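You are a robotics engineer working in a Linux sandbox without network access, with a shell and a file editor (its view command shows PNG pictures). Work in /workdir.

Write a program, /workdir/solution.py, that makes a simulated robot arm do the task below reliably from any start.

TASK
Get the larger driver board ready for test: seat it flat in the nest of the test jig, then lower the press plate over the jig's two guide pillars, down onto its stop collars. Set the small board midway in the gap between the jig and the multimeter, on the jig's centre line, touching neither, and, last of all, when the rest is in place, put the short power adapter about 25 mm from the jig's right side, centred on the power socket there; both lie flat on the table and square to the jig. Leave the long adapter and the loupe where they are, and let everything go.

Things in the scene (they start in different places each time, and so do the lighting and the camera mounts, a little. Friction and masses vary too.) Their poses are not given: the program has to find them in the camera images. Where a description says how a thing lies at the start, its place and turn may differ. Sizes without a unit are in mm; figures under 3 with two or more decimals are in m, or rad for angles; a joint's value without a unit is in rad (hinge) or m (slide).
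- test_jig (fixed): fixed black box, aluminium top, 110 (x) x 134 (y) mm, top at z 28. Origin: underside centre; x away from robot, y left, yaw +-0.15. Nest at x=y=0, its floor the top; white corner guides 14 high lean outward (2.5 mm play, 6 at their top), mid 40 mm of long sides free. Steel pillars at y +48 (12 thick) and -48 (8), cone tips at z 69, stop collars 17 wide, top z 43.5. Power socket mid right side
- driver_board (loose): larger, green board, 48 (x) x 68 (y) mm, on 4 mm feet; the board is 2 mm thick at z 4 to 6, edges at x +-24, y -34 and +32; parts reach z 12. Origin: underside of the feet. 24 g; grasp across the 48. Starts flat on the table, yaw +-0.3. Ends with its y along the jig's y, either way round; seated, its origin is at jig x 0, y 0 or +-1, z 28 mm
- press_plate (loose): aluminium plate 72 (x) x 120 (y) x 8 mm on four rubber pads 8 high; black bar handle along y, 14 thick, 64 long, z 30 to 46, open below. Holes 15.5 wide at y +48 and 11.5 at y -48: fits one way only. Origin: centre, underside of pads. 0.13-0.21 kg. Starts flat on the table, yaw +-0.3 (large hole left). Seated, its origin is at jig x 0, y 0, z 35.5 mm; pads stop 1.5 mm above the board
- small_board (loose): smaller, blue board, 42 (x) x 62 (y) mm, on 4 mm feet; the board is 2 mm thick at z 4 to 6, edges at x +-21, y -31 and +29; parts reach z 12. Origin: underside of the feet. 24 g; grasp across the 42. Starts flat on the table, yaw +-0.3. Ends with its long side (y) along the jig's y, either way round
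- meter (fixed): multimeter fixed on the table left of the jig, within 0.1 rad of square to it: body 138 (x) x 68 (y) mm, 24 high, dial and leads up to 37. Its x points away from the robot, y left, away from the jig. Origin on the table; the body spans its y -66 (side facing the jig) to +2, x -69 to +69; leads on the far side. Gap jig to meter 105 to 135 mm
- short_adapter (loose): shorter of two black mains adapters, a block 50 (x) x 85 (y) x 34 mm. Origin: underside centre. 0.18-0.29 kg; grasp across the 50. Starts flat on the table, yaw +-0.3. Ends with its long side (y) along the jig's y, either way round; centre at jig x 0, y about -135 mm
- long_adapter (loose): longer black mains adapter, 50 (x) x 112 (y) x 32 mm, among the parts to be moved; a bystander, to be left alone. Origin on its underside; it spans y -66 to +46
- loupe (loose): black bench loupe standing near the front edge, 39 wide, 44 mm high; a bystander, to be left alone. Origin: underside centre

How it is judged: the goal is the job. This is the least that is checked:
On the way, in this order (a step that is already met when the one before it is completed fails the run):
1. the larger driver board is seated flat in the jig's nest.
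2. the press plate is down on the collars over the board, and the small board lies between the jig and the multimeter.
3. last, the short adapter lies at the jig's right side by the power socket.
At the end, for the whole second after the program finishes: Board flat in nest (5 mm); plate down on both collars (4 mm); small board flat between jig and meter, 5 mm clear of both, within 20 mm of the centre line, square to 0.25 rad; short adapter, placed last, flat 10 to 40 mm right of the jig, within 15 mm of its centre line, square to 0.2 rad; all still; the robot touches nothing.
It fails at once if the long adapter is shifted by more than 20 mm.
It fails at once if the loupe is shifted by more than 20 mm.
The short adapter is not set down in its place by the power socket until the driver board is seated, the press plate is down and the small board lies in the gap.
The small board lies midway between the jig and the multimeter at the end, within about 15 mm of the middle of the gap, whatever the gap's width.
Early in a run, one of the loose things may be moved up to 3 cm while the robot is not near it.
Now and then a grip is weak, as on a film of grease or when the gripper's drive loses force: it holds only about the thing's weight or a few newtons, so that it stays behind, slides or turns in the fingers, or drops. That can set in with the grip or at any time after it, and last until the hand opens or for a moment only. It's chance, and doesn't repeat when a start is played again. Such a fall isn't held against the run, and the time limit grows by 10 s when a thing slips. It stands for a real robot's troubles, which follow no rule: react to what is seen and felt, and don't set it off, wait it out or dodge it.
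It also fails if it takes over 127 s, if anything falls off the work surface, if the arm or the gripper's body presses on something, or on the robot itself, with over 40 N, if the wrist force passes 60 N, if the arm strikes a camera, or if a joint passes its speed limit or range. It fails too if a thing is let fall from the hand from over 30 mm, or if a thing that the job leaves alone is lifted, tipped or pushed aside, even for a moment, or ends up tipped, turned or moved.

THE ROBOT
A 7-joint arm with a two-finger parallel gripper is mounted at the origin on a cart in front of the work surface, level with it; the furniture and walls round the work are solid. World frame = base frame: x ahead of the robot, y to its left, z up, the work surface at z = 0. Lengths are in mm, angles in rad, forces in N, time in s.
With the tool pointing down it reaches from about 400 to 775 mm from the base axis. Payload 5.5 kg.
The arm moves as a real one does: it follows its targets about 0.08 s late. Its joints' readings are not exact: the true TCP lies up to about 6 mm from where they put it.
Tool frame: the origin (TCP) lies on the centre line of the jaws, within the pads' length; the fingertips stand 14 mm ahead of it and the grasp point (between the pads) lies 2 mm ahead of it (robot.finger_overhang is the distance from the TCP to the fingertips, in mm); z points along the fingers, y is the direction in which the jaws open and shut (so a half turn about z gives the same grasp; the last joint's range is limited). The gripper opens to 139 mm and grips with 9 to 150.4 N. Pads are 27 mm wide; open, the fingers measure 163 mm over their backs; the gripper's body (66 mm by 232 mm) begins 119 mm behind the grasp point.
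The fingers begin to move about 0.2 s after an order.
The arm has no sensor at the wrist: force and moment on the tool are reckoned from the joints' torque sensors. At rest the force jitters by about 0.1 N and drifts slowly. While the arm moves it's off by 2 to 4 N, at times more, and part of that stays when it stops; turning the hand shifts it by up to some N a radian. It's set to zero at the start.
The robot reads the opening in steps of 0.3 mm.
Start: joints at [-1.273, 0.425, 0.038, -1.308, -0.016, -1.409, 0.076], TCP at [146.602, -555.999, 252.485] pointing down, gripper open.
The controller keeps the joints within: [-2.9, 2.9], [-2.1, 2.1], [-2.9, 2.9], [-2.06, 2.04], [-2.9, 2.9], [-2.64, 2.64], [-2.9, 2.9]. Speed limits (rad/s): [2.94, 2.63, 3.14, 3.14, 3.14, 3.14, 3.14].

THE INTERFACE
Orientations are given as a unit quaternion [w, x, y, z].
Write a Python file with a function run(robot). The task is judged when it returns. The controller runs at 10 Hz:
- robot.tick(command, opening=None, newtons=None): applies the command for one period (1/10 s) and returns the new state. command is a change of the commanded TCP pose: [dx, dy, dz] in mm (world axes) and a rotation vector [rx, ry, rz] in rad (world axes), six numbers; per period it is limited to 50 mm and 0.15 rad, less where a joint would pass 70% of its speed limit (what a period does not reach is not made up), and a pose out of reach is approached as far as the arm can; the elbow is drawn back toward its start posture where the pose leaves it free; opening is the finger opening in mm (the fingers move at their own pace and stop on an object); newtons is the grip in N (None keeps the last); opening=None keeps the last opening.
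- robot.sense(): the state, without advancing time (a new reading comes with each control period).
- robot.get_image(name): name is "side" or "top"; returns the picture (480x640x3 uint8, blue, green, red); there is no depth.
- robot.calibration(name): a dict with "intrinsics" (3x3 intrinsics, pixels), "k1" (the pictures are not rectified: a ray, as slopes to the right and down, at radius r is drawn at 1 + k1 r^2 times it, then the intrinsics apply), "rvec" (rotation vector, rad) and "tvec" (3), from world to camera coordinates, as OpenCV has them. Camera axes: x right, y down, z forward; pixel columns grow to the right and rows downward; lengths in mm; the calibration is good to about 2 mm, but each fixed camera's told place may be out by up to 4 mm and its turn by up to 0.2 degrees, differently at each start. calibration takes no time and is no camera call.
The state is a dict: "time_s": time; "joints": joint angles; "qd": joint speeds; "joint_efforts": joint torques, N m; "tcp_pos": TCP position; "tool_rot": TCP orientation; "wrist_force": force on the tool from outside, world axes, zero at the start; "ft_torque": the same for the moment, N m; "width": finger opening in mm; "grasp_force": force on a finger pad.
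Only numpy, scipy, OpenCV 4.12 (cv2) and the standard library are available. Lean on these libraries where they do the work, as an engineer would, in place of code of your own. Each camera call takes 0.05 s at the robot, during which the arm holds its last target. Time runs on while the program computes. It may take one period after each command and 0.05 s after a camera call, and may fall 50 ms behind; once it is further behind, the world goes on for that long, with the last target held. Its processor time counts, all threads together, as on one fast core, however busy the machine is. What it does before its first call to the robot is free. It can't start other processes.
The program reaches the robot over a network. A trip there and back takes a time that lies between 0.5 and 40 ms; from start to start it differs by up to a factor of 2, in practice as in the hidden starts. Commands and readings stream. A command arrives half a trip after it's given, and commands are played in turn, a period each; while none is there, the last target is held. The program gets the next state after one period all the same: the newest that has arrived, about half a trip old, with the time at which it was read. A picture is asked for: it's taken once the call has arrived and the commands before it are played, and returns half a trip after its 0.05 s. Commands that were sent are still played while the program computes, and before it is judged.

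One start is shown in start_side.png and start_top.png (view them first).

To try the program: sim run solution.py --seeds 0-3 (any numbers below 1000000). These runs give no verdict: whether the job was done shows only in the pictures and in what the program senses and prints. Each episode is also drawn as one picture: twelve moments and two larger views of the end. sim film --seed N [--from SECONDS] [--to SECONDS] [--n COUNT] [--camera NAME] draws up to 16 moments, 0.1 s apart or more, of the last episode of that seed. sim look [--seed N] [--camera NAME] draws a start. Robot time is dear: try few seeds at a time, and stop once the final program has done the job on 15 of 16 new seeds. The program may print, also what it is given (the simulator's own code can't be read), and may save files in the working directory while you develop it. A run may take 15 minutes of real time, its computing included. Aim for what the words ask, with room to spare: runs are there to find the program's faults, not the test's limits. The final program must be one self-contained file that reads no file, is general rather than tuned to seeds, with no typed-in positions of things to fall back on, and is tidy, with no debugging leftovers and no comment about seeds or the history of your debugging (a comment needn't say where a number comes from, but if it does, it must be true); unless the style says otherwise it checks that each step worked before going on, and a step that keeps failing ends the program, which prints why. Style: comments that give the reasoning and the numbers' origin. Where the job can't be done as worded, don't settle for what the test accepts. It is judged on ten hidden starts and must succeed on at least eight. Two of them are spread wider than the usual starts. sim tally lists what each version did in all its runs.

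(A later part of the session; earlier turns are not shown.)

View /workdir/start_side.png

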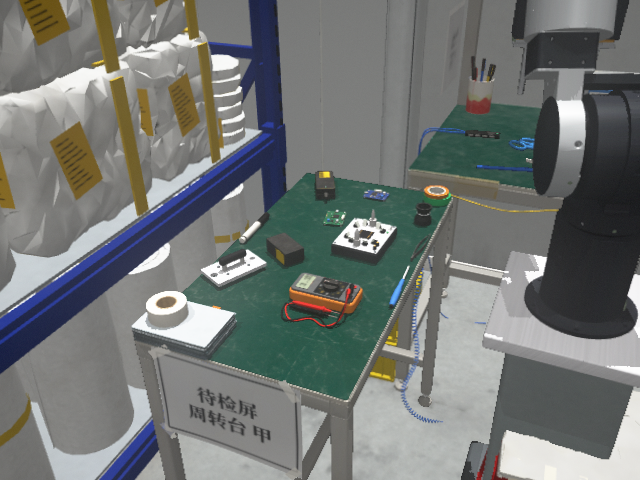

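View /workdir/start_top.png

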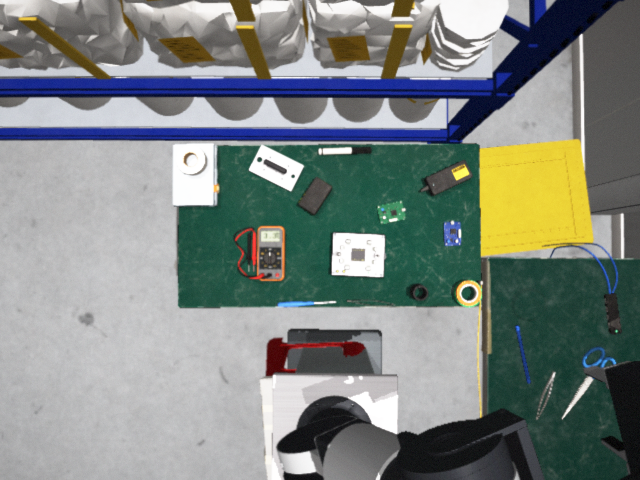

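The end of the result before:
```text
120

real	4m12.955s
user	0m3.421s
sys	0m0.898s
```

```bash
cd /workdir; cat > dev/part2.py <<'E'


def footprint(name, pose, margin=0.0):
    """Outline of the main body on the table, grown by a margin."""
    body = MODELS[name][0][0]
    outline = body[:len(body) // 2].copy()
    outline[:, :2] *= 1 + margin / np.abs(outline[:, :2] - outline[:, :2].mean(0)).max(0)
    return place(outline, pose)[:, :2].astype(np.float32)


def overlap(outline, other):
    return cv2.intersectConvexConvex(outline, other)[0] > 1


def fill(plan, outline, value):
    """Draws an outline on a map of the bench with 1 mm cells."""
    cells = np.round(outline[:, :2] - AREA_ORIGIN)[:, ::-1].astype(np.int32)
    cv2.fillConvexPoly(plan, cv2.convexHull(cells), value)


def sample(plan, points):
    cells = np.clip(np.round(points[..., :2] - AREA_ORIGIN).astype(int), 0, AREA_SIZE - 1)
    return plan[cells[..., 0], cells[..., 1]]


class Scene:
    """Where everything is, in the top camera's coordinates."""
    FOUND = 0.7         # misfits: 0.1 to 0.4 for a thing that is there, 1 and more if not
    CLUTTER_HEIGHT = 40  # taken for whatever is neither mat nor one of the known things

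    def __init__(self, robot, templates):
        self.robot, self.templates = robot, templates
        self.top = Camera(robot.calibration('top'))
        self.side = Camera(robot.calibration('side'))
        self.poses = {}
        self.take_pictures()
        self.bench = bench_mask(features(self.top.plan_view(0)))[1]
        for name in (JIG, METER):
            self.find(name, 1)
        # The side camera only serves to tell heights. Shift it so that it agrees with the
        # top camera at the jig, where heights matter.
        seen = fit([self.side], JIG, self.poses[JIG], {}, rounds=14)[1]
        self.side.centre[:2] += (self.poses[JIG] - seen)[:2]

    def take_pictures(self):
        self.top.picture = self.robot.get_image('top').astype(np.float32)
        self.side.picture = self.robot.get_image('side').astype(np.float32)

    def look(self, expected):
        """Finds all loose things anew, trying first the poses where some are expected."""
        self.take_pictures()
        before, self.poses = self.poses, {name: self.poses[name] for name in (JIG, METER)}
        self.find(LONG, 1)
        self.poses[LOUPE] = search(self.top, LOUPE, self.templates[LOUPE], self.bench, 1)[0]
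        for name in (PLATE, DRIVER, SMALL, SHORT):
            if name == DRIVER and name in before and overlap(
                    footprint(PLATE, self.poses[PLATE]), footprint(DRIVER, before[name], -8)):
                self.poses[name] = before[name]     # hidden under the plate
            else:
                self.find(name, 2, expected.get(name))
        self.clutter = self.find_clutter()

    def find(self, name, count, expected=None):
        fits = [] if expected is None else [self.fit_in_space(name, expected)]
        if not fits or fits[0][0] > 0.45:
            for pose in search(self.top, name, self.templates[name], self.bench, count):
                misfit, pose = fit([self.top], name, pose, self.poses)
                if misfit < 1 and self.support(name, pose):
                    misfit, pose = self.fit_on_top(name, pose)
                fits.append((misfit, pose))
        misfit, pose = min(fits, key=lambda f: f[0])
        if misfit > self.FOUND:
            raise Failure(f"can't find the {name} lying right side up on the bench")
        if name == PLATE and not self.support(name, pose):
            pose[3] += math.pi * (self.hole_area(pose, 48) < self.hole_area(pose, -48))
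        self.poses[name] = pose

    def support(self, name, pose):
        """The other things that this one lies over."""
        own = footprint(name, pose, -2)
        return [other for other, at in self.poses.items()
                if other != name and overlap(own, footprint(other, at))]

    def fit_in_space(self, name, pose):
        """Fits height and tilt as well, with both cameras, unless the thing is on the table."""
        if not self.support(name, pose):
            return fit([self.top], name, pose, self.poses, rounds=10)
        return fit([self.top, self.side], name, pose, self.poses, range(6), rounds=10)

    def fit_on_top(self, name, pose):
        """For a thing fallen onto another: tries heights along the top camera's ray."""
        face = np.array([pose[0], pose[1], face_height(name)])
        trials = [flat(*self.top.along_ray(face, face[2] + z)[:2], pose[3], z)
                  for z in range(0, 85, 6)]
        trials.sort(key=lambda p: Patch(self.side, name, p, self.poses).misfit(p))
        return min((self.fit_in_space(name, p) for p in trials[:3]), key=lambda f: f[0])

    def hole_area(self, pose, y):
        """Dark area round one hole of the plate; the larger hole has 1.8 times the other's."""
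        grid = np.mgrid[-12:12.1, -10:10.1].reshape(2, -1).T
        points = place(np.c_[grid + (0, y), np.full(len(grid), face_height(PLATE))], pose)
        grey = cv2.remap(self.top.picture, self.top.project(points)[None].astype(np.float32),
                         None, cv2.INTER_LINEAR).mean(2)
        # Only what is darker than shaded metal counts, so a shadow's edge doesn't.
        return np.clip((125 - grey) / 50, 0, 1).sum()

    def find_clutter(self):
        mat = bench_mask(features(self.top.plan_view(0)))[0]
        other = cv2.morphologyEx((~mat).astype(np.uint8), cv2.MORPH_OPEN, np.ones((3, 3)))
        other = cv2.resize(other, None, fx=CELL, fy=CELL, interpolation=cv2.INTER_NEAREST)
        known = np.zeros_like(other)
        for name, pose in self.poses.items():
            fill(known, np.array([self.top.along_ray(p, 0) for p in place(CORNERS[name], pose)]), 1)
        return (other > 0) & (cv2.dilate(known, np.ones((13, 13))) == 0)

    def heights(self, without):
        """Height map of the bench, 1 mm cells, with one thing left out."""
        plan = self.clutter * np.float32(self.CLUTTER_HEIGHT)
        parts = [place(part[0], pose) for name, pose in self.poses.items() if name != without
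                 for part in MODELS[name]]
        for corners in sorted(parts, key=lambda c: c[:, 2].max()):
            fill(plan, corners, float(corners[:, 2].max()))
        return plan


# ---------------------------------------------------------------- arm

TICK = 0.1
FINGER_THICKNESS, PAD_WIDTH, FULL_OPENING = 12, 27, 139
REACH = 410, 740        # kept inside the 400 to 775 of the arm
WRIST_RANGE = 2.6       # kept inside the last joint's 2.9


def azimuth(point):
    return math.atan2(point[1], point[0])


def arc(start, end, bulge, share):
    """Points of a path that bows sideways by the bulge, at the given shares of its length."""
    chord = end - start
    sideways = np.array([-chord[1], chord[0], 0]) / max(np.hypot(*chord[:2]), 1)
    return start + np.outer(share, chord) + np.outer(4 * share * (1 - share) * bulge, sideways)


class Arm:
    """Moves the fingertips, in the scene's coordinates. The hand's pose is like a thing's:
    at yaw 0 the fingers point down and the jaws shut along x."""
    # Spreading each change of speed over 0.7 s keeps the arm's 2 Hz sway small.
    RAMP = np.array([1, 2, 3, 3, 3, 2, 1]) / 15
    DOWN = Rotation.from_euler('xz', [math.pi, math.pi / 2])

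    def __init__(self, robot):
        self.robot, self.state = robot, robot.sense()
        self.offset = np.zeros(3)       # the arm's reading less the scene's, found by touch
        self.held_width = None
        self.target = self.measured(azimuth(self.state['tcp_pos']) - math.pi / 2)

    @property
    def force(self):
        return np.array(self.state['wrist_force'])

    @property
    def width(self):
        return self.state['width']

    def measured(self, near_yaw=None):
        near_yaw = self.target[3] if near_yaw is None else near_yaw
        tool = Rotation.from_quat(self.state['tool_rot'], scalar_first=True)
        tips = self.state['tcp_pos'] + tool.apply([0, 0, self.robot.finger_overhang])
        turn = (tool * self.DOWN.inv()).as_matrix()
        yaw = near_yaw + wrap(math.atan2(turn[1, 0], turn[0, 0]) - near_yaw)
        return np.array([*(tips - self.offset), yaw, -turn[1, 2], turn[0, 2]])

    def shift_frame(self, change):
        self.offset += change
        self.target[:3] -= change

    def step(self, pose=None, opening=None, newtons=None):
        pose = self.target if pose is None else pose
        old, new = orientation(self.target), orientation(pose)
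        shift = pose[:3] - self.target[:3] + (new - old)[:, 2] * self.robot.finger_overhang
        turn = Rotation.from_matrix(new @ old.T).as_rotvec()
        self.state = self.robot.tick([*shift, *turn], opening, newtons)
        self.target = np.array(pose, float)

    def wait(self, ticks, opening=None, newtons=None):
        for _ in range(ticks):
            self.step(None, opening, newtons)

    def move(self, pose, speed=450, bulge=0.0, opening=None):
        """Moves without feeling for contact; raises Retry if what it holds drops out."""
        start = self.target
        length = np.linalg.norm(pose[:3] - start[:3]) + abs(bulge)
        # The last joint makes up the hand's turn less the base's, and has its own limit.
        wrist = pose[3] - start[3] - azimuth(pose) + azimuth(start)
        seconds = max(length / speed, np.linalg.norm(pose[3:] - start[3:]) / 1.4,
                      abs(wrist) / 1.8, TICK)
        ticks = math.ceil(seconds / TICK)
        share = np.cumsum(np.convolve(np.ones(ticks) / ticks, self.RAMP))
        for point, s in zip(arc(start[:3], pose[:3], bulge, share), share):
            self.step(np.r_[point, start[3:] + s * (pose[3:] - start[3:])], opening)
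        if self.held_width is not None and self.width < 1.5:
            self.held_width = None
            raise Retry('it slipped out of the fingers')

    def move_to_height(self, z, speed=250, opening=None):
        self.move(np.r_[self.target[:2], z, self.target[3:]], speed, opening=opening)

    def arrive(self):
        """Waits in free space until the hand is at its target. The controller doesn't make
        up what a limit kept it from doing, so a lasting error is commanded again."""
        for _ in range(3):
            for _ in range(7):
                self.step()
                error = self.measured() - self.target
                if np.abs(error[:3]).max() < 0.8 and np.abs(error[3:]).max() < 0.006:
                    return
            if np.abs(error[:3]).max() < 2 and np.abs(error[3:]).max() < 0.015:
                return
            wanted, self.target = self.target, self.measured()
            self.move(wanted, 100)
        raise Failure(f"the arm can't reach {np.round(self.target[:3])}")

    def lower(self, slow_below, lowest, give_way=False):
        """Lowers until something stops the hand, and returns whether something did. With
        give_way it yields sideways, so that cones and sloping guides can centre the load.

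        The arm meets a rigid stop with nearly 4 N for each mm/s, hence the slow speed; a
        load that is met early slides in the fingers first. The force reading alone may be
        off by 4 N, so the hand must also have stopped moving."""
        rest, stalled = self.force, []
        while self.target[2] > lowest:
            push, z = self.force - rest, self.measured()[2]
            pose = self.target.copy()
            if push[2] < 4:
                stalled = []
                pose[2] -= 2.5 if pose[2] - 2 > slow_below else 0.65
            else:
                stalled.append(z)
                pose[2] += np.clip((push[2] - 10) / 40, -0.15, 1.5)
            patience = 6 if give_way else 3
            if len(stalled) >= patience and stalled[-patience] - z < 0.15:
                self.step(np.r_[self.target[:2], z + 0.1, self.target[3:]])
                return True
            if give_way:
                excess = push[:2] - np.clip(push[:2], -2, 2)
                pose[:2] += np.clip(0.06 * excess, -0.6, 0.6)
            self.step(pose)
        return False

    def close(self, width, newtons):
        """Grips, slowing for the last few mm so as not to flick the thing away."""
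        for opening in np.arange(self.width - 8, width - 8, -8):
            self.step(None, opening, newtons)
        previous = math.inf
        for tick in range(12):
            self.step(None, 0, newtons)
            if tick >= 2 and abs(previous - self.width) < 0.2:
                break
            previous = self.width
        self.held_width = self.width

    def release(self, opening):
        self.held_width = None
        for _ in range(15):
            self.step(None, opening)
            if self.width > opening - 2:
                return
        raise Failure("the fingers don't open")

    def centre_on_fixed(self, width):
        """Shuts the jaws gently on something fixed, yielding along them until both pads
        touch. Returns where the hand then is, or None if it isn't about that wide."""
        axis, rest = orientation(self.target)[:, 0], self.force
        opening, settled, start = self.width, 0, self.target
        for _ in range(40):
            push = (self.force - rest) @ axis
            pose = self.target.copy()
            pose[:3] += axis * np.clip(0.1 * (push - np.clip(push, -2, 2)), -1.5, 1.5)
            opening, previous = max(opening - 5, self.width - 16, 0), self.width
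            self.step(pose, opening, 9)
            gripping = self.state['grasp_force'] > 4 and abs(previous - self.width) < 0.2
            settled = settled + 1 if gripping and abs(push) < 6 else 0
            if settled == 2:
                break
        centre, felt = self.measured(), self.width
        self.release(min(felt + 14, FULL_OPENING))
        if width - 6 < felt < width + 1.5 and np.linalg.norm((centre - start)[:2]) < 17:
            return centre[:2]
        return None


# ---------------------------------------------------------------- the job

# Width across the jaws, fingertip height above the thing's underside, grip force, and how
# far the grasp may be moved along the thing. A board's edge is at z 4 to 6, so the tips go
# almost to the table; the nest leaves (40 - 27) / 2 = 6.5 beside the pads. The plate is
# gripped at the middle of its handle so that it hangs level.
GRASPS = {DRIVER: (48, 1.2, 15, 3), PLATE: (14, 22, 40, 0),
          SMALL: (42, 1.2, 15, 12), SHORT: (50, 9, 20, 8)}
LENGTHS = {DRIVER: 68, SMALL: 62, SHORT: 85}

# What counts as done: mm along the jig's x and y, yaw. The first two are the play of nest
# and pillars plus what the camera can tell.
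TOLERANCES = {DRIVER: (3.8, 4.2, 0.13), PLATE: (3.3, 3.3, 0.06),
              SMALL: (8, 7, 0.1), SHORT: (6, 6, 0.09)}

TRAVEL_HEIGHT = 105     # over the highest thing, the seated plate's handle at 81.5
LOOKOUT = np.array([325.0, -410.0, 180.0])      # where the arm hides none of the bench
ATTEMPTS = 5


class Job:
    def __init__(self, robot):
        self.robot = robot
        self.expected = {}      # where things were last set down
        self.table_felt = False

    def run(self, templates):
        self.arm = Arm(self.robot)
        self.scene = Scene(self.robot, templates)
        self.feel_for_jig()
        tries = dict.fromkeys(GRASPS, 0)
        while True:
            self.look()
            name = next((n for n in (DRIVER, PLATE, SMALL, SHORT) if not self.in_place(n)), None)
            if name is None:
                return
            tries[name] += 1
            if tries[name] > ATTEMPTS:
                raise Failure(f'the {name} is not in its place after {ATTEMPTS} attempts')
            try:
                self.advance(name)
            except Retry as trouble:
                print(f'{name}: {trouble}; looking again')

    # ---- moving about

    def travel(self, pose, opening=None):
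        """Takes the empty hand up and across to above the pose, round the arm's base."""
        arm = self.arm
        if arm.target[2] < TRAVEL_HEIGHT - 1:
            arm.move_to_height(TRAVEL_HEIGHT)
        end = np.r_[pose[:2], max(pose[2], TRAVEL_HEIGHT), pose[3:]]
        arm.move(end, bulge=self.routes(end)[0][0], opening=opening)

    def routes(self, end):
        """(bulge, points) of paths from the hand to the end within reach, straightest first."""
        start = self.arm.target
        radii = [np.hypot(*p[:2]) for p in (start, end)]
        low, high = min(REACH[0], *radii) - 2, max(REACH[1], *radii) + 2
        paths = [(b, arc(start[:3], end[:3], b, np.linspace(0, 1, 30)))
                 for b in sorted(range(-150, 151, 25), key=abs)]
        return [(b, path) for b, path in paths
                if all(low < r < high for r in np.hypot(*path[:, :2].T))] or paths[:1]

    def withdraw(self):
        swing = azimuth(LOOKOUT) - azimuth(self.arm.target)
        self.travel(flat(*LOOKOUT[:2], self.arm.target[3] + swing, LOOKOUT[2]))

    def look(self):
        self.withdraw()
        self.scene.look(self.expected)

    def hand_yaw(self, *stops):
        """For stops of (position, yaw) to be made in turn, the number of half turns to add
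        to all yaws: the least turning that keeps the last joint in range; and its cost."""
        def cost(turn):
            wrists = [azimuth(at) - (yaw + turn) - math.pi / 2 for at, yaw in stops]
            now = azimuth(self.arm.target) - self.arm.target[3] - math.pi / 2
            return abs(wrists[0] - now) + 100 * max(np.abs(wrists).max() - WRIST_RANGE, 0)
        return min((cost(k * math.pi), k * math.pi) for k in range(-6, 7))[::-1]

    # ---- tying the cameras to the arm

    def feel_for_jig(self):
        """Centres the jaws on both pillars together, then on each from the side."""
        jig_pose = self.scene.poses[JIG]
        x_axis, y_axis = orientation(jig_pose).T[:2]
        # The pillars' outer sides are at y +54 and -52.
        middle = place([0, 1, 0], jig_pose)
        along = (self.feel(middle, jig_pose[3] + math.pi / 2, 106, FULL_OPENING)
                 - middle[:2]) @ y_axis[:2]
        self.arm.shift_frame(along * y_axis)
        across = []
        for y, width, opening in ((48, 12, 44), (-48, 8, 22)):
            pillar = place([0, y, 0], jig_pose)
            across.append((self.feel(pillar, jig_pose[3], width, opening)
                           - pillar[:2]) @ x_axis[:2])
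            self.arm.shift_frame(across[-1] * x_axis)
        # What is left at the second pillar is the error in the jig's yaw.
        self.arm.shift_frame(-across[1] / 2 * x_axis)
        jig_pose[3] += across[1] / 96

    def feel(self, point, yaw, width, opening):
        """The tips stay 8 mm over the collars, as the arm's height may be 6 mm out."""
        arm = self.arm
        pose = flat(*point[:2], yaw + self.hand_yaw((point, yaw))[0], 51.5)
        for _ in range(3):
            if arm.target[2] > TRAVEL_HEIGHT:
                self.travel(pose, opening)
            else:
                arm.move_to_height(82)      # clear of the cone tips at 69
                arm.move(np.r_[pose[:2], 82, pose[3:]], opening=opening)
            arm.move(pose, 150)
            arm.arrive()
            centre = arm.centre_on_fixed(width)
            if centre is not None:
                return centre
        raise Failure("the jig's pillars are not where the camera sees them")

    # ---- goals

    def goal(self, name):
        jig_pose = self.scene.poses[JIG]
        if name == SMALL:
            # Midway between the jig's left side and where its centre line meets the meter.
            a, b = (relative(p, jig_pose) for p in
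                    place([[-69, -66, 0], [69, -66, 0]], self.scene.poses[METER]))
            local = 0, (67 + np.interp(0, [a[0], b[0]], [a[1], b[1]])) / 2, 0
        else:
            local = {DRIVER: (0, 0, 28), PLATE: (0, 0, 35.5), SHORT: (0, -134.5, 0)}[name]
        x, y, z = place(local, jig_pose)
        goal = flat(x, y, jig_pose[3], z)
        return self.clear_of_bystanders(name, goal) if z == 0 else goal

    def clear_of_bystanders(self, name, goal):
        """The goal itself, or if a bystander stands at it, the nearest pose that clears
        the bystander and is still at the asked place to within 10 mm."""
        shifts = sorted(itertools.product(range(-10, 11, 2), repeat=2), key=np.linalg.norm)
        for shift in shifts:
            pose = np.r_[place([*shift, 0], goal), goal[3:]]
            blocking = [n for n in self.in_the_way(name, pose) if n in (LONG, LOUPE)]
            if not blocking:
                return pose
        raise Failure(f'the {blocking[0]}, which is to be left alone, stands where the '
                      f'{name} has to go')

    def in_the_way(self, name, pose):
        """The things that the thing, or the fingers that let it go, would touch there."""
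        x, y = GRASPS[name][0] / 2 + FINGER_THICKNESS + 8, PAD_WIDTH / 2 + 4
        fingers = place([[-x, -y, 0], [x, -y, 0], [x, y, 0], [-x, y, 0]], pose)[:, :2]
        needed = footprint(name, pose, 4), fingers.astype(np.float32)
        return [other for other, at in self.scene.poses.items() if other != name
                and any(overlap(outline, footprint(other, at)) for outline in needed)]

    def in_place(self, name):
        pose, goal = self.scene.poses[name], self.goal(name)
        x, y, z = relative(pose, goal)
        # The plate fits one way only; it can't get down to its height the other way round.
        errors = np.abs([x, y, wrap(pose[3] - goal[3], math.pi)])
        return (errors < TOLERANCES[name]).all() and abs(z) < 4 and np.hypot(*pose[4:]) < 0.12

    def free_place(self, name, near):
        """The nearest bare spot with room for the thing and the fingers, off all goals."""
        taken = (self.scene.heights(name) > 0).astype(np.uint8)
        jig_pose = self.scene.poses[JIG]
        fill(taken, place([[x, y, 0] for x in (-45, 45) for y in (-185, 200)], jig_pose), 1)
        coarse = int(CELL)
        points = AREA_ORIGIN + np.moveaxis(np.indices(AREA_SIZE), 0, -1)[::coarse, ::coarse]
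        radius = np.linalg.norm(points, axis=2)
        distance = np.where((radius > REACH[0]) & (radius < REACH[1]),
                            np.linalg.norm(points - near[:2], axis=2), np.inf)
        half = np.abs(CORNERS[name][:, :2]).max(0) + ((5, 5) if name == PLATE else (26, 22))
        options = []
        for turn in np.radians([0, 30, -30, 60, -60, 90]):
            kernel = np.zeros((61, 61), np.uint8)
            corners = cv2.boxPoints(((30, 30), tuple(2 * half[::-1] / CELL),
                                     -math.degrees(near[3] + turn)))
            cv2.fillConvexPoly(kernel, np.round(corners).astype(np.int32), 1)
            blocked = cv2.dilate(taken[::coarse, ::coarse], kernel) > 0
            cost = np.where(blocked, np.inf, distance) + 60 * abs(turn)
            cell = np.unravel_index(np.argmin(cost), cost.shape)
            options.append((cost[cell], flat(*points[cell], near[3] + turn)))
        cost, pose = min(options, key=lambda option: option[0])
        if cost == np.inf:
            raise Failure(f'there is no free place to put the {name} down')
        return pose

    # ---- picking and placing

    def advance(self, name):
        """Brings the thing to its goal, or first makes the room that this needs."""
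        goal = self.goal(name)
        blocking = [n for n in self.in_the_way(name, goal) if n in GRASPS] if goal[2] == 0 else []
        if blocking:
            name, goal = blocking[0], None
        grasp = self.plan_grasp(name, 0)
        if grasp.room < 2.5 and name in LENGTHS:
            endwise = self.plan_grasp(name, math.pi / 2)
            if endwise.room > grasp.room + 1:
                grasp, goal = endwise, None
        if goal is None:
            print(f'moving the {name} aside to make room')
            goal = self.free_place(name, self.scene.poses[name])
        self.transfer(name, grasp, goal)

    def plan_grasp(self, name, turn):
        """Shares the free space on each side of the thing between both faces of a finger."""
        width, tips, _, slack = GRASPS[name]
        if turn:
            width, slack = LENGTHS[name], 6
        pose, heights = self.scene.poses[name], self.scene.heights(name)
        frame = pose + (0, 0, 0, turn, 0, 0)
        outward = np.arange(FINGER_THICKNESS + 21.0)     # up to 10 mm on each face
        sideways = np.linspace(-1, 1, 17) * (PAD_WIDTH / 2 + 2.5)
        options = []
        for along in np.linspace(-slack, slack, 7):
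            gaps = []
            for side in (-1, 1):
                points = place(np.stack(np.meshgrid(side * (width / 2 + outward),
                                                    along + sideways, tips), -1)[:, :, 0], frame)
                hit = (sample(heights, points) > points[..., 2] + 3).any(0)
                free = outward[np.argmax(hit)] if hit.any() else outward[-1]
                gaps.append((free - FINGER_THICKNESS) / 2)
            left, right = np.maximum(gaps, 2.5)
            options.append(Grasp(min(gaps), turn, along, (right - left) / 2, width,
                                 width + left + right))
        return max(options, key=lambda g: min(g.room, 6) - 0.15 * abs(g.along))

    def transfer(self, name, grasp, goal):
        pose = self.scene.poses[name]
        # Only the plate has a wrong way round; the others take the smaller turn.
        turn = wrap(goal[3] - pose[3], 2 * math.pi if name == PLATE else math.pi)
        yaw = pose[3] + grasp.turn
        yaw += self.hand_yaw((pose, yaw), (goal, yaw + turn))[0]
        self.expected.pop(name, None)
        self.pick(name, grasp, yaw)
        goal = np.r_[goal[:3], pose[3] + turn, 0, 0]
        if not self.put(name, grasp, goal, yaw + turn):
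            spot = self.free_place(name, np.r_[pose[:3], goal[3:]])
            print(f"the {name} doesn't go into its place; putting it down to grasp it anew")
            self.put(name, grasp, spot, yaw + turn + spot[3] - goal[3], at_any_rate=True)

    def pick(self, name, grasp, yaw):
        arm, pose = self.arm, self.scene.poses[name]
        _, tips, newtons, _ = GRASPS[name]
        at = place([grasp.across, grasp.along, tips], pose + (0, 0, 0, grasp.turn, 0, 0))
        hand = np.r_[at, yaw, np.clip(pose[4:], -0.4, 0.4)]
        on_table = not self.scene.support(name, pose)
        self.travel(hand, grasp.opening)
        if on_table and tips > 5:
            arm.move(hand, 200)
            arm.arrive()
        else:
            # A board's edge is too low to trust the arm's height: feel for what is below.
            doubt = 3 if self.table_felt else 7
            start = doubt + (1 if on_table else 20)
            arm.move(hand + (0, 0, start, 0, 0, 0), 200)
            arm.arrive()
            if arm.lower(math.inf, at[2] - (doubt + 3 if tips < 5 else 0)):
                if on_table:
                    arm.shift_frame(np.array([0, 0, arm.measured()[2]]))
                    self.table_felt = True
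                arm.step(arm.target + (0, 0, 1.2, 0, 0, 0))
        arm.close(grasp.width, newtons)
        if abs(arm.width - grasp.width) > 4:
            felt = arm.width
            arm.release(max(grasp.opening, min(felt + 6, FULL_OPENING)))
            raise Retry(f'the fingers shut to {felt:.0f} mm instead of {grasp.width}')

    def carry(self, name, hand):
        """Takes the load to above the hand's pose: low, and over bare mat where it can,
        so that a slip does little harm."""
        arm, tips = self.arm, GRASPS[name][1]
        heights = self.scene.heights(name)[::4, ::4]
        radius = max(np.hypot(*CORNERS[name][:, :2].T).max(), 45)

        def swept(r):
            kernel = cv2.getStructuringElement(cv2.MORPH_ELLIPSE, (2 * int(r / 4) + 1,) * 2)
            return cv2.dilate(heights, kernel).repeat(4, 0).repeat(4, 1)

        below = swept(0.7 * radius) > 0
        bulge, path = min(self.routes(hand), key=lambda route: abs(route[0]) + 3 * (
            np.linalg.norm(np.diff(route[1], axis=0), axis=1) @ sample(below, route[1][1:])))
        # The margin allows for a load that has slid down in the fingers.
        height = max(sample(swept(radius + 12), path).max() + 20 + tips, arm.target[2] + 15)
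        arm.move_to_height(height, 200)
        arm.move(np.r_[hand[:2], height, hand[3:]], 350, bulge)

    def put(self, name, grasp, goal, yaw, at_any_rate=False):
        """Sets the load down and lets go; returns False, still holding it, if it is badly
        held or doesn't get down to its place."""
        arm, tips = self.arm, GRASPS[name][1]
        hand = np.r_[place([0, grasp.along, tips], goal + (0, 0, 0, grasp.turn, 0, 0)), yaw, 0, 0]
        self.carry(name, hand)
        well_held = abs(arm.width - arm.held_width) < 3
        if not (well_held or at_any_rate):
            return False
        if goal[2] > 0:
            if not self.insert(name, hand):
                return False
        else:
            arm.move_to_height(hand[2] + (10 if well_held and tips < 5 else 25))
            arm.arrive()
            arm.lower(hand[2] + 4, hand[2] - 5)
        arm.release(min(arm.width + 10, FULL_OPENING))
        self.expected[name] = goal
        return True

    def insert(self, name, hand):
        """Lowers the board between its guides or the plate over its pillars.

        The jaws centre a load across, but along its length it lies in the hand only as well
        as the camera placed it. If it stops on top of the guides or cone tips, it is
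        lifted and tried a little to either side in that direction."""
        arm = self.arm
        # Above its seat, a board meets the guides at 14 and the plate the cone tips at 25.5.
        entry, inside = (14, 5) if name == DRIVER else (25.5, 16)
        for shift in (0, 4.5, -4.5):
            above = np.r_[place([0, shift, entry + 6], hand), hand[3:]]
            if shift:
                arm.move_to_height(above[2], 60)
            arm.move(above, 150)
            arm.arrive()
            arm.lower(math.inf, hand[2] - 6, give_way=True)
            if arm.measured()[2] < hand[2] + inside:
                return True
        return False


def run(robot):
    templates = {name: make_templates(name) for name in MODELS}
    try:
        Job(robot).run(templates)
        print('done: everything is seen in its place')
    except Failure as reason:
        print(f'stopped: {reason}')
E
python3 - <<'E'
import re
p=open('/workdir/dev/part1.py').read().replace("import math\n","import math\nfrom collections import namedtuple\n",1)
q=open('/workdir/dev/part2.py').read().replace("ATTEMPTS = 5\n","""ATTEMPTS = 5

# room: clearance on each face of the fingers; turn: of the jaws from the thing's x;
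# along, across: where the hand stands off the thing's middle; width: of what is gripped.
Grasp = namedtuple('Grasp', 'room turn along across width opening')
""")
open('/workdir/solution.py','w').write(p+q)
E
rm dev/part2.py
cat > dev/t2.py <<'E'
import sys; sys.path.insert(0,'.')
from solution import *
import pickle,time
np.set_printoptions(precision=2,suppress=True,linewidth=200)
T={n:make_templates(n) for n in MODELS}
class Fake:
    def __init__(s,cal,top,side): s.c,s.i=cal,{'top':top,'side':side}
    def calibration(s,n): return s.c[n]
    def get_image(s,n): return s.i[n]
D=[pickle.load(open(f'data/s{s}.pkl','rb')) for s in range(16)]
def cases():
    for s,d in enumerate(D): yield s,Fake(d['cal'],d['top'][0],d['side'][0])
    for s in range(100,220): yield s,Fake(D[3]['cal'],cv2.imread(f'data/look/{s}.png'),D[3]['side'][0])
tiles=[]
for s,r in cases():
    try:
        t=time.process_time();j=Job(r); sc=j.scene=Scene(r,T); sc.look({});t=time.process_time()-t
        P=sc.poses; line=f'{s} t{t:.2f} jig {P[JIG][[0,1,3]]} room '+' '.join('%.1f'%j.plan_grasp(n,0).room for n in GRASPS)
        line+=' holes %.0f/%.0f'%(sc.hole_area(P[PLATE],48),sc.hole_area(P[PLATE],-48))
        line+=' mis '+' '.join('%.2f'%Patch(sc.top,n,P[n],{}).misfit(P[n]) for n in MODELS if n!=LOUPE)
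        line+=' sup'+str([(n,sc.support(n,P[n])) for n in P if sc.support(n,P[n])])
        h=sc.heights(None); pv=np.clip(cv2.resize(sc.top.plan_view(0),None,fx=3,fy=3),0,255).astype(np.uint8)
        pv[sc.clutter]=pv[sc.clutter]//2+np.uint8([0,0,100])
        for n in P: cv2.polylines(pv,[(footprint(n,P[n])-AREA_ORIGIN)[:,::-1].astype(np.int32)],True,(0,255,255),1)
        for n in (PLATE,DRIVER):
            cv2.polylines(pv,[(footprint(n,j.free_place(n,P[JIG]))-AREA_ORIGIN)[:,::-1].astype(np.int32)],True,(255,0,255),1)
        pv=np.ascontiguousarray(pv[::-1,::-1]);cv2.putText(pv,str(s),(20,40),0,1.5,(255,255,255),3);cv2.imwrite(f'/tmp/v{s}.png',pv)
        line+=' gap %.0f'%(2*(relative(j.goal(SMALL),P[JIG])[1]-67))+str(j.in_the_way(SMALL,j.goal(SMALL)))
        line+=' short %s'%relative(j.goal(SHORT),P[JIG])[:2]
    except Failure as e: line+=f' FAIL {s} {e}'
    print(line);line=''
E
python3 dev/t2.py
```

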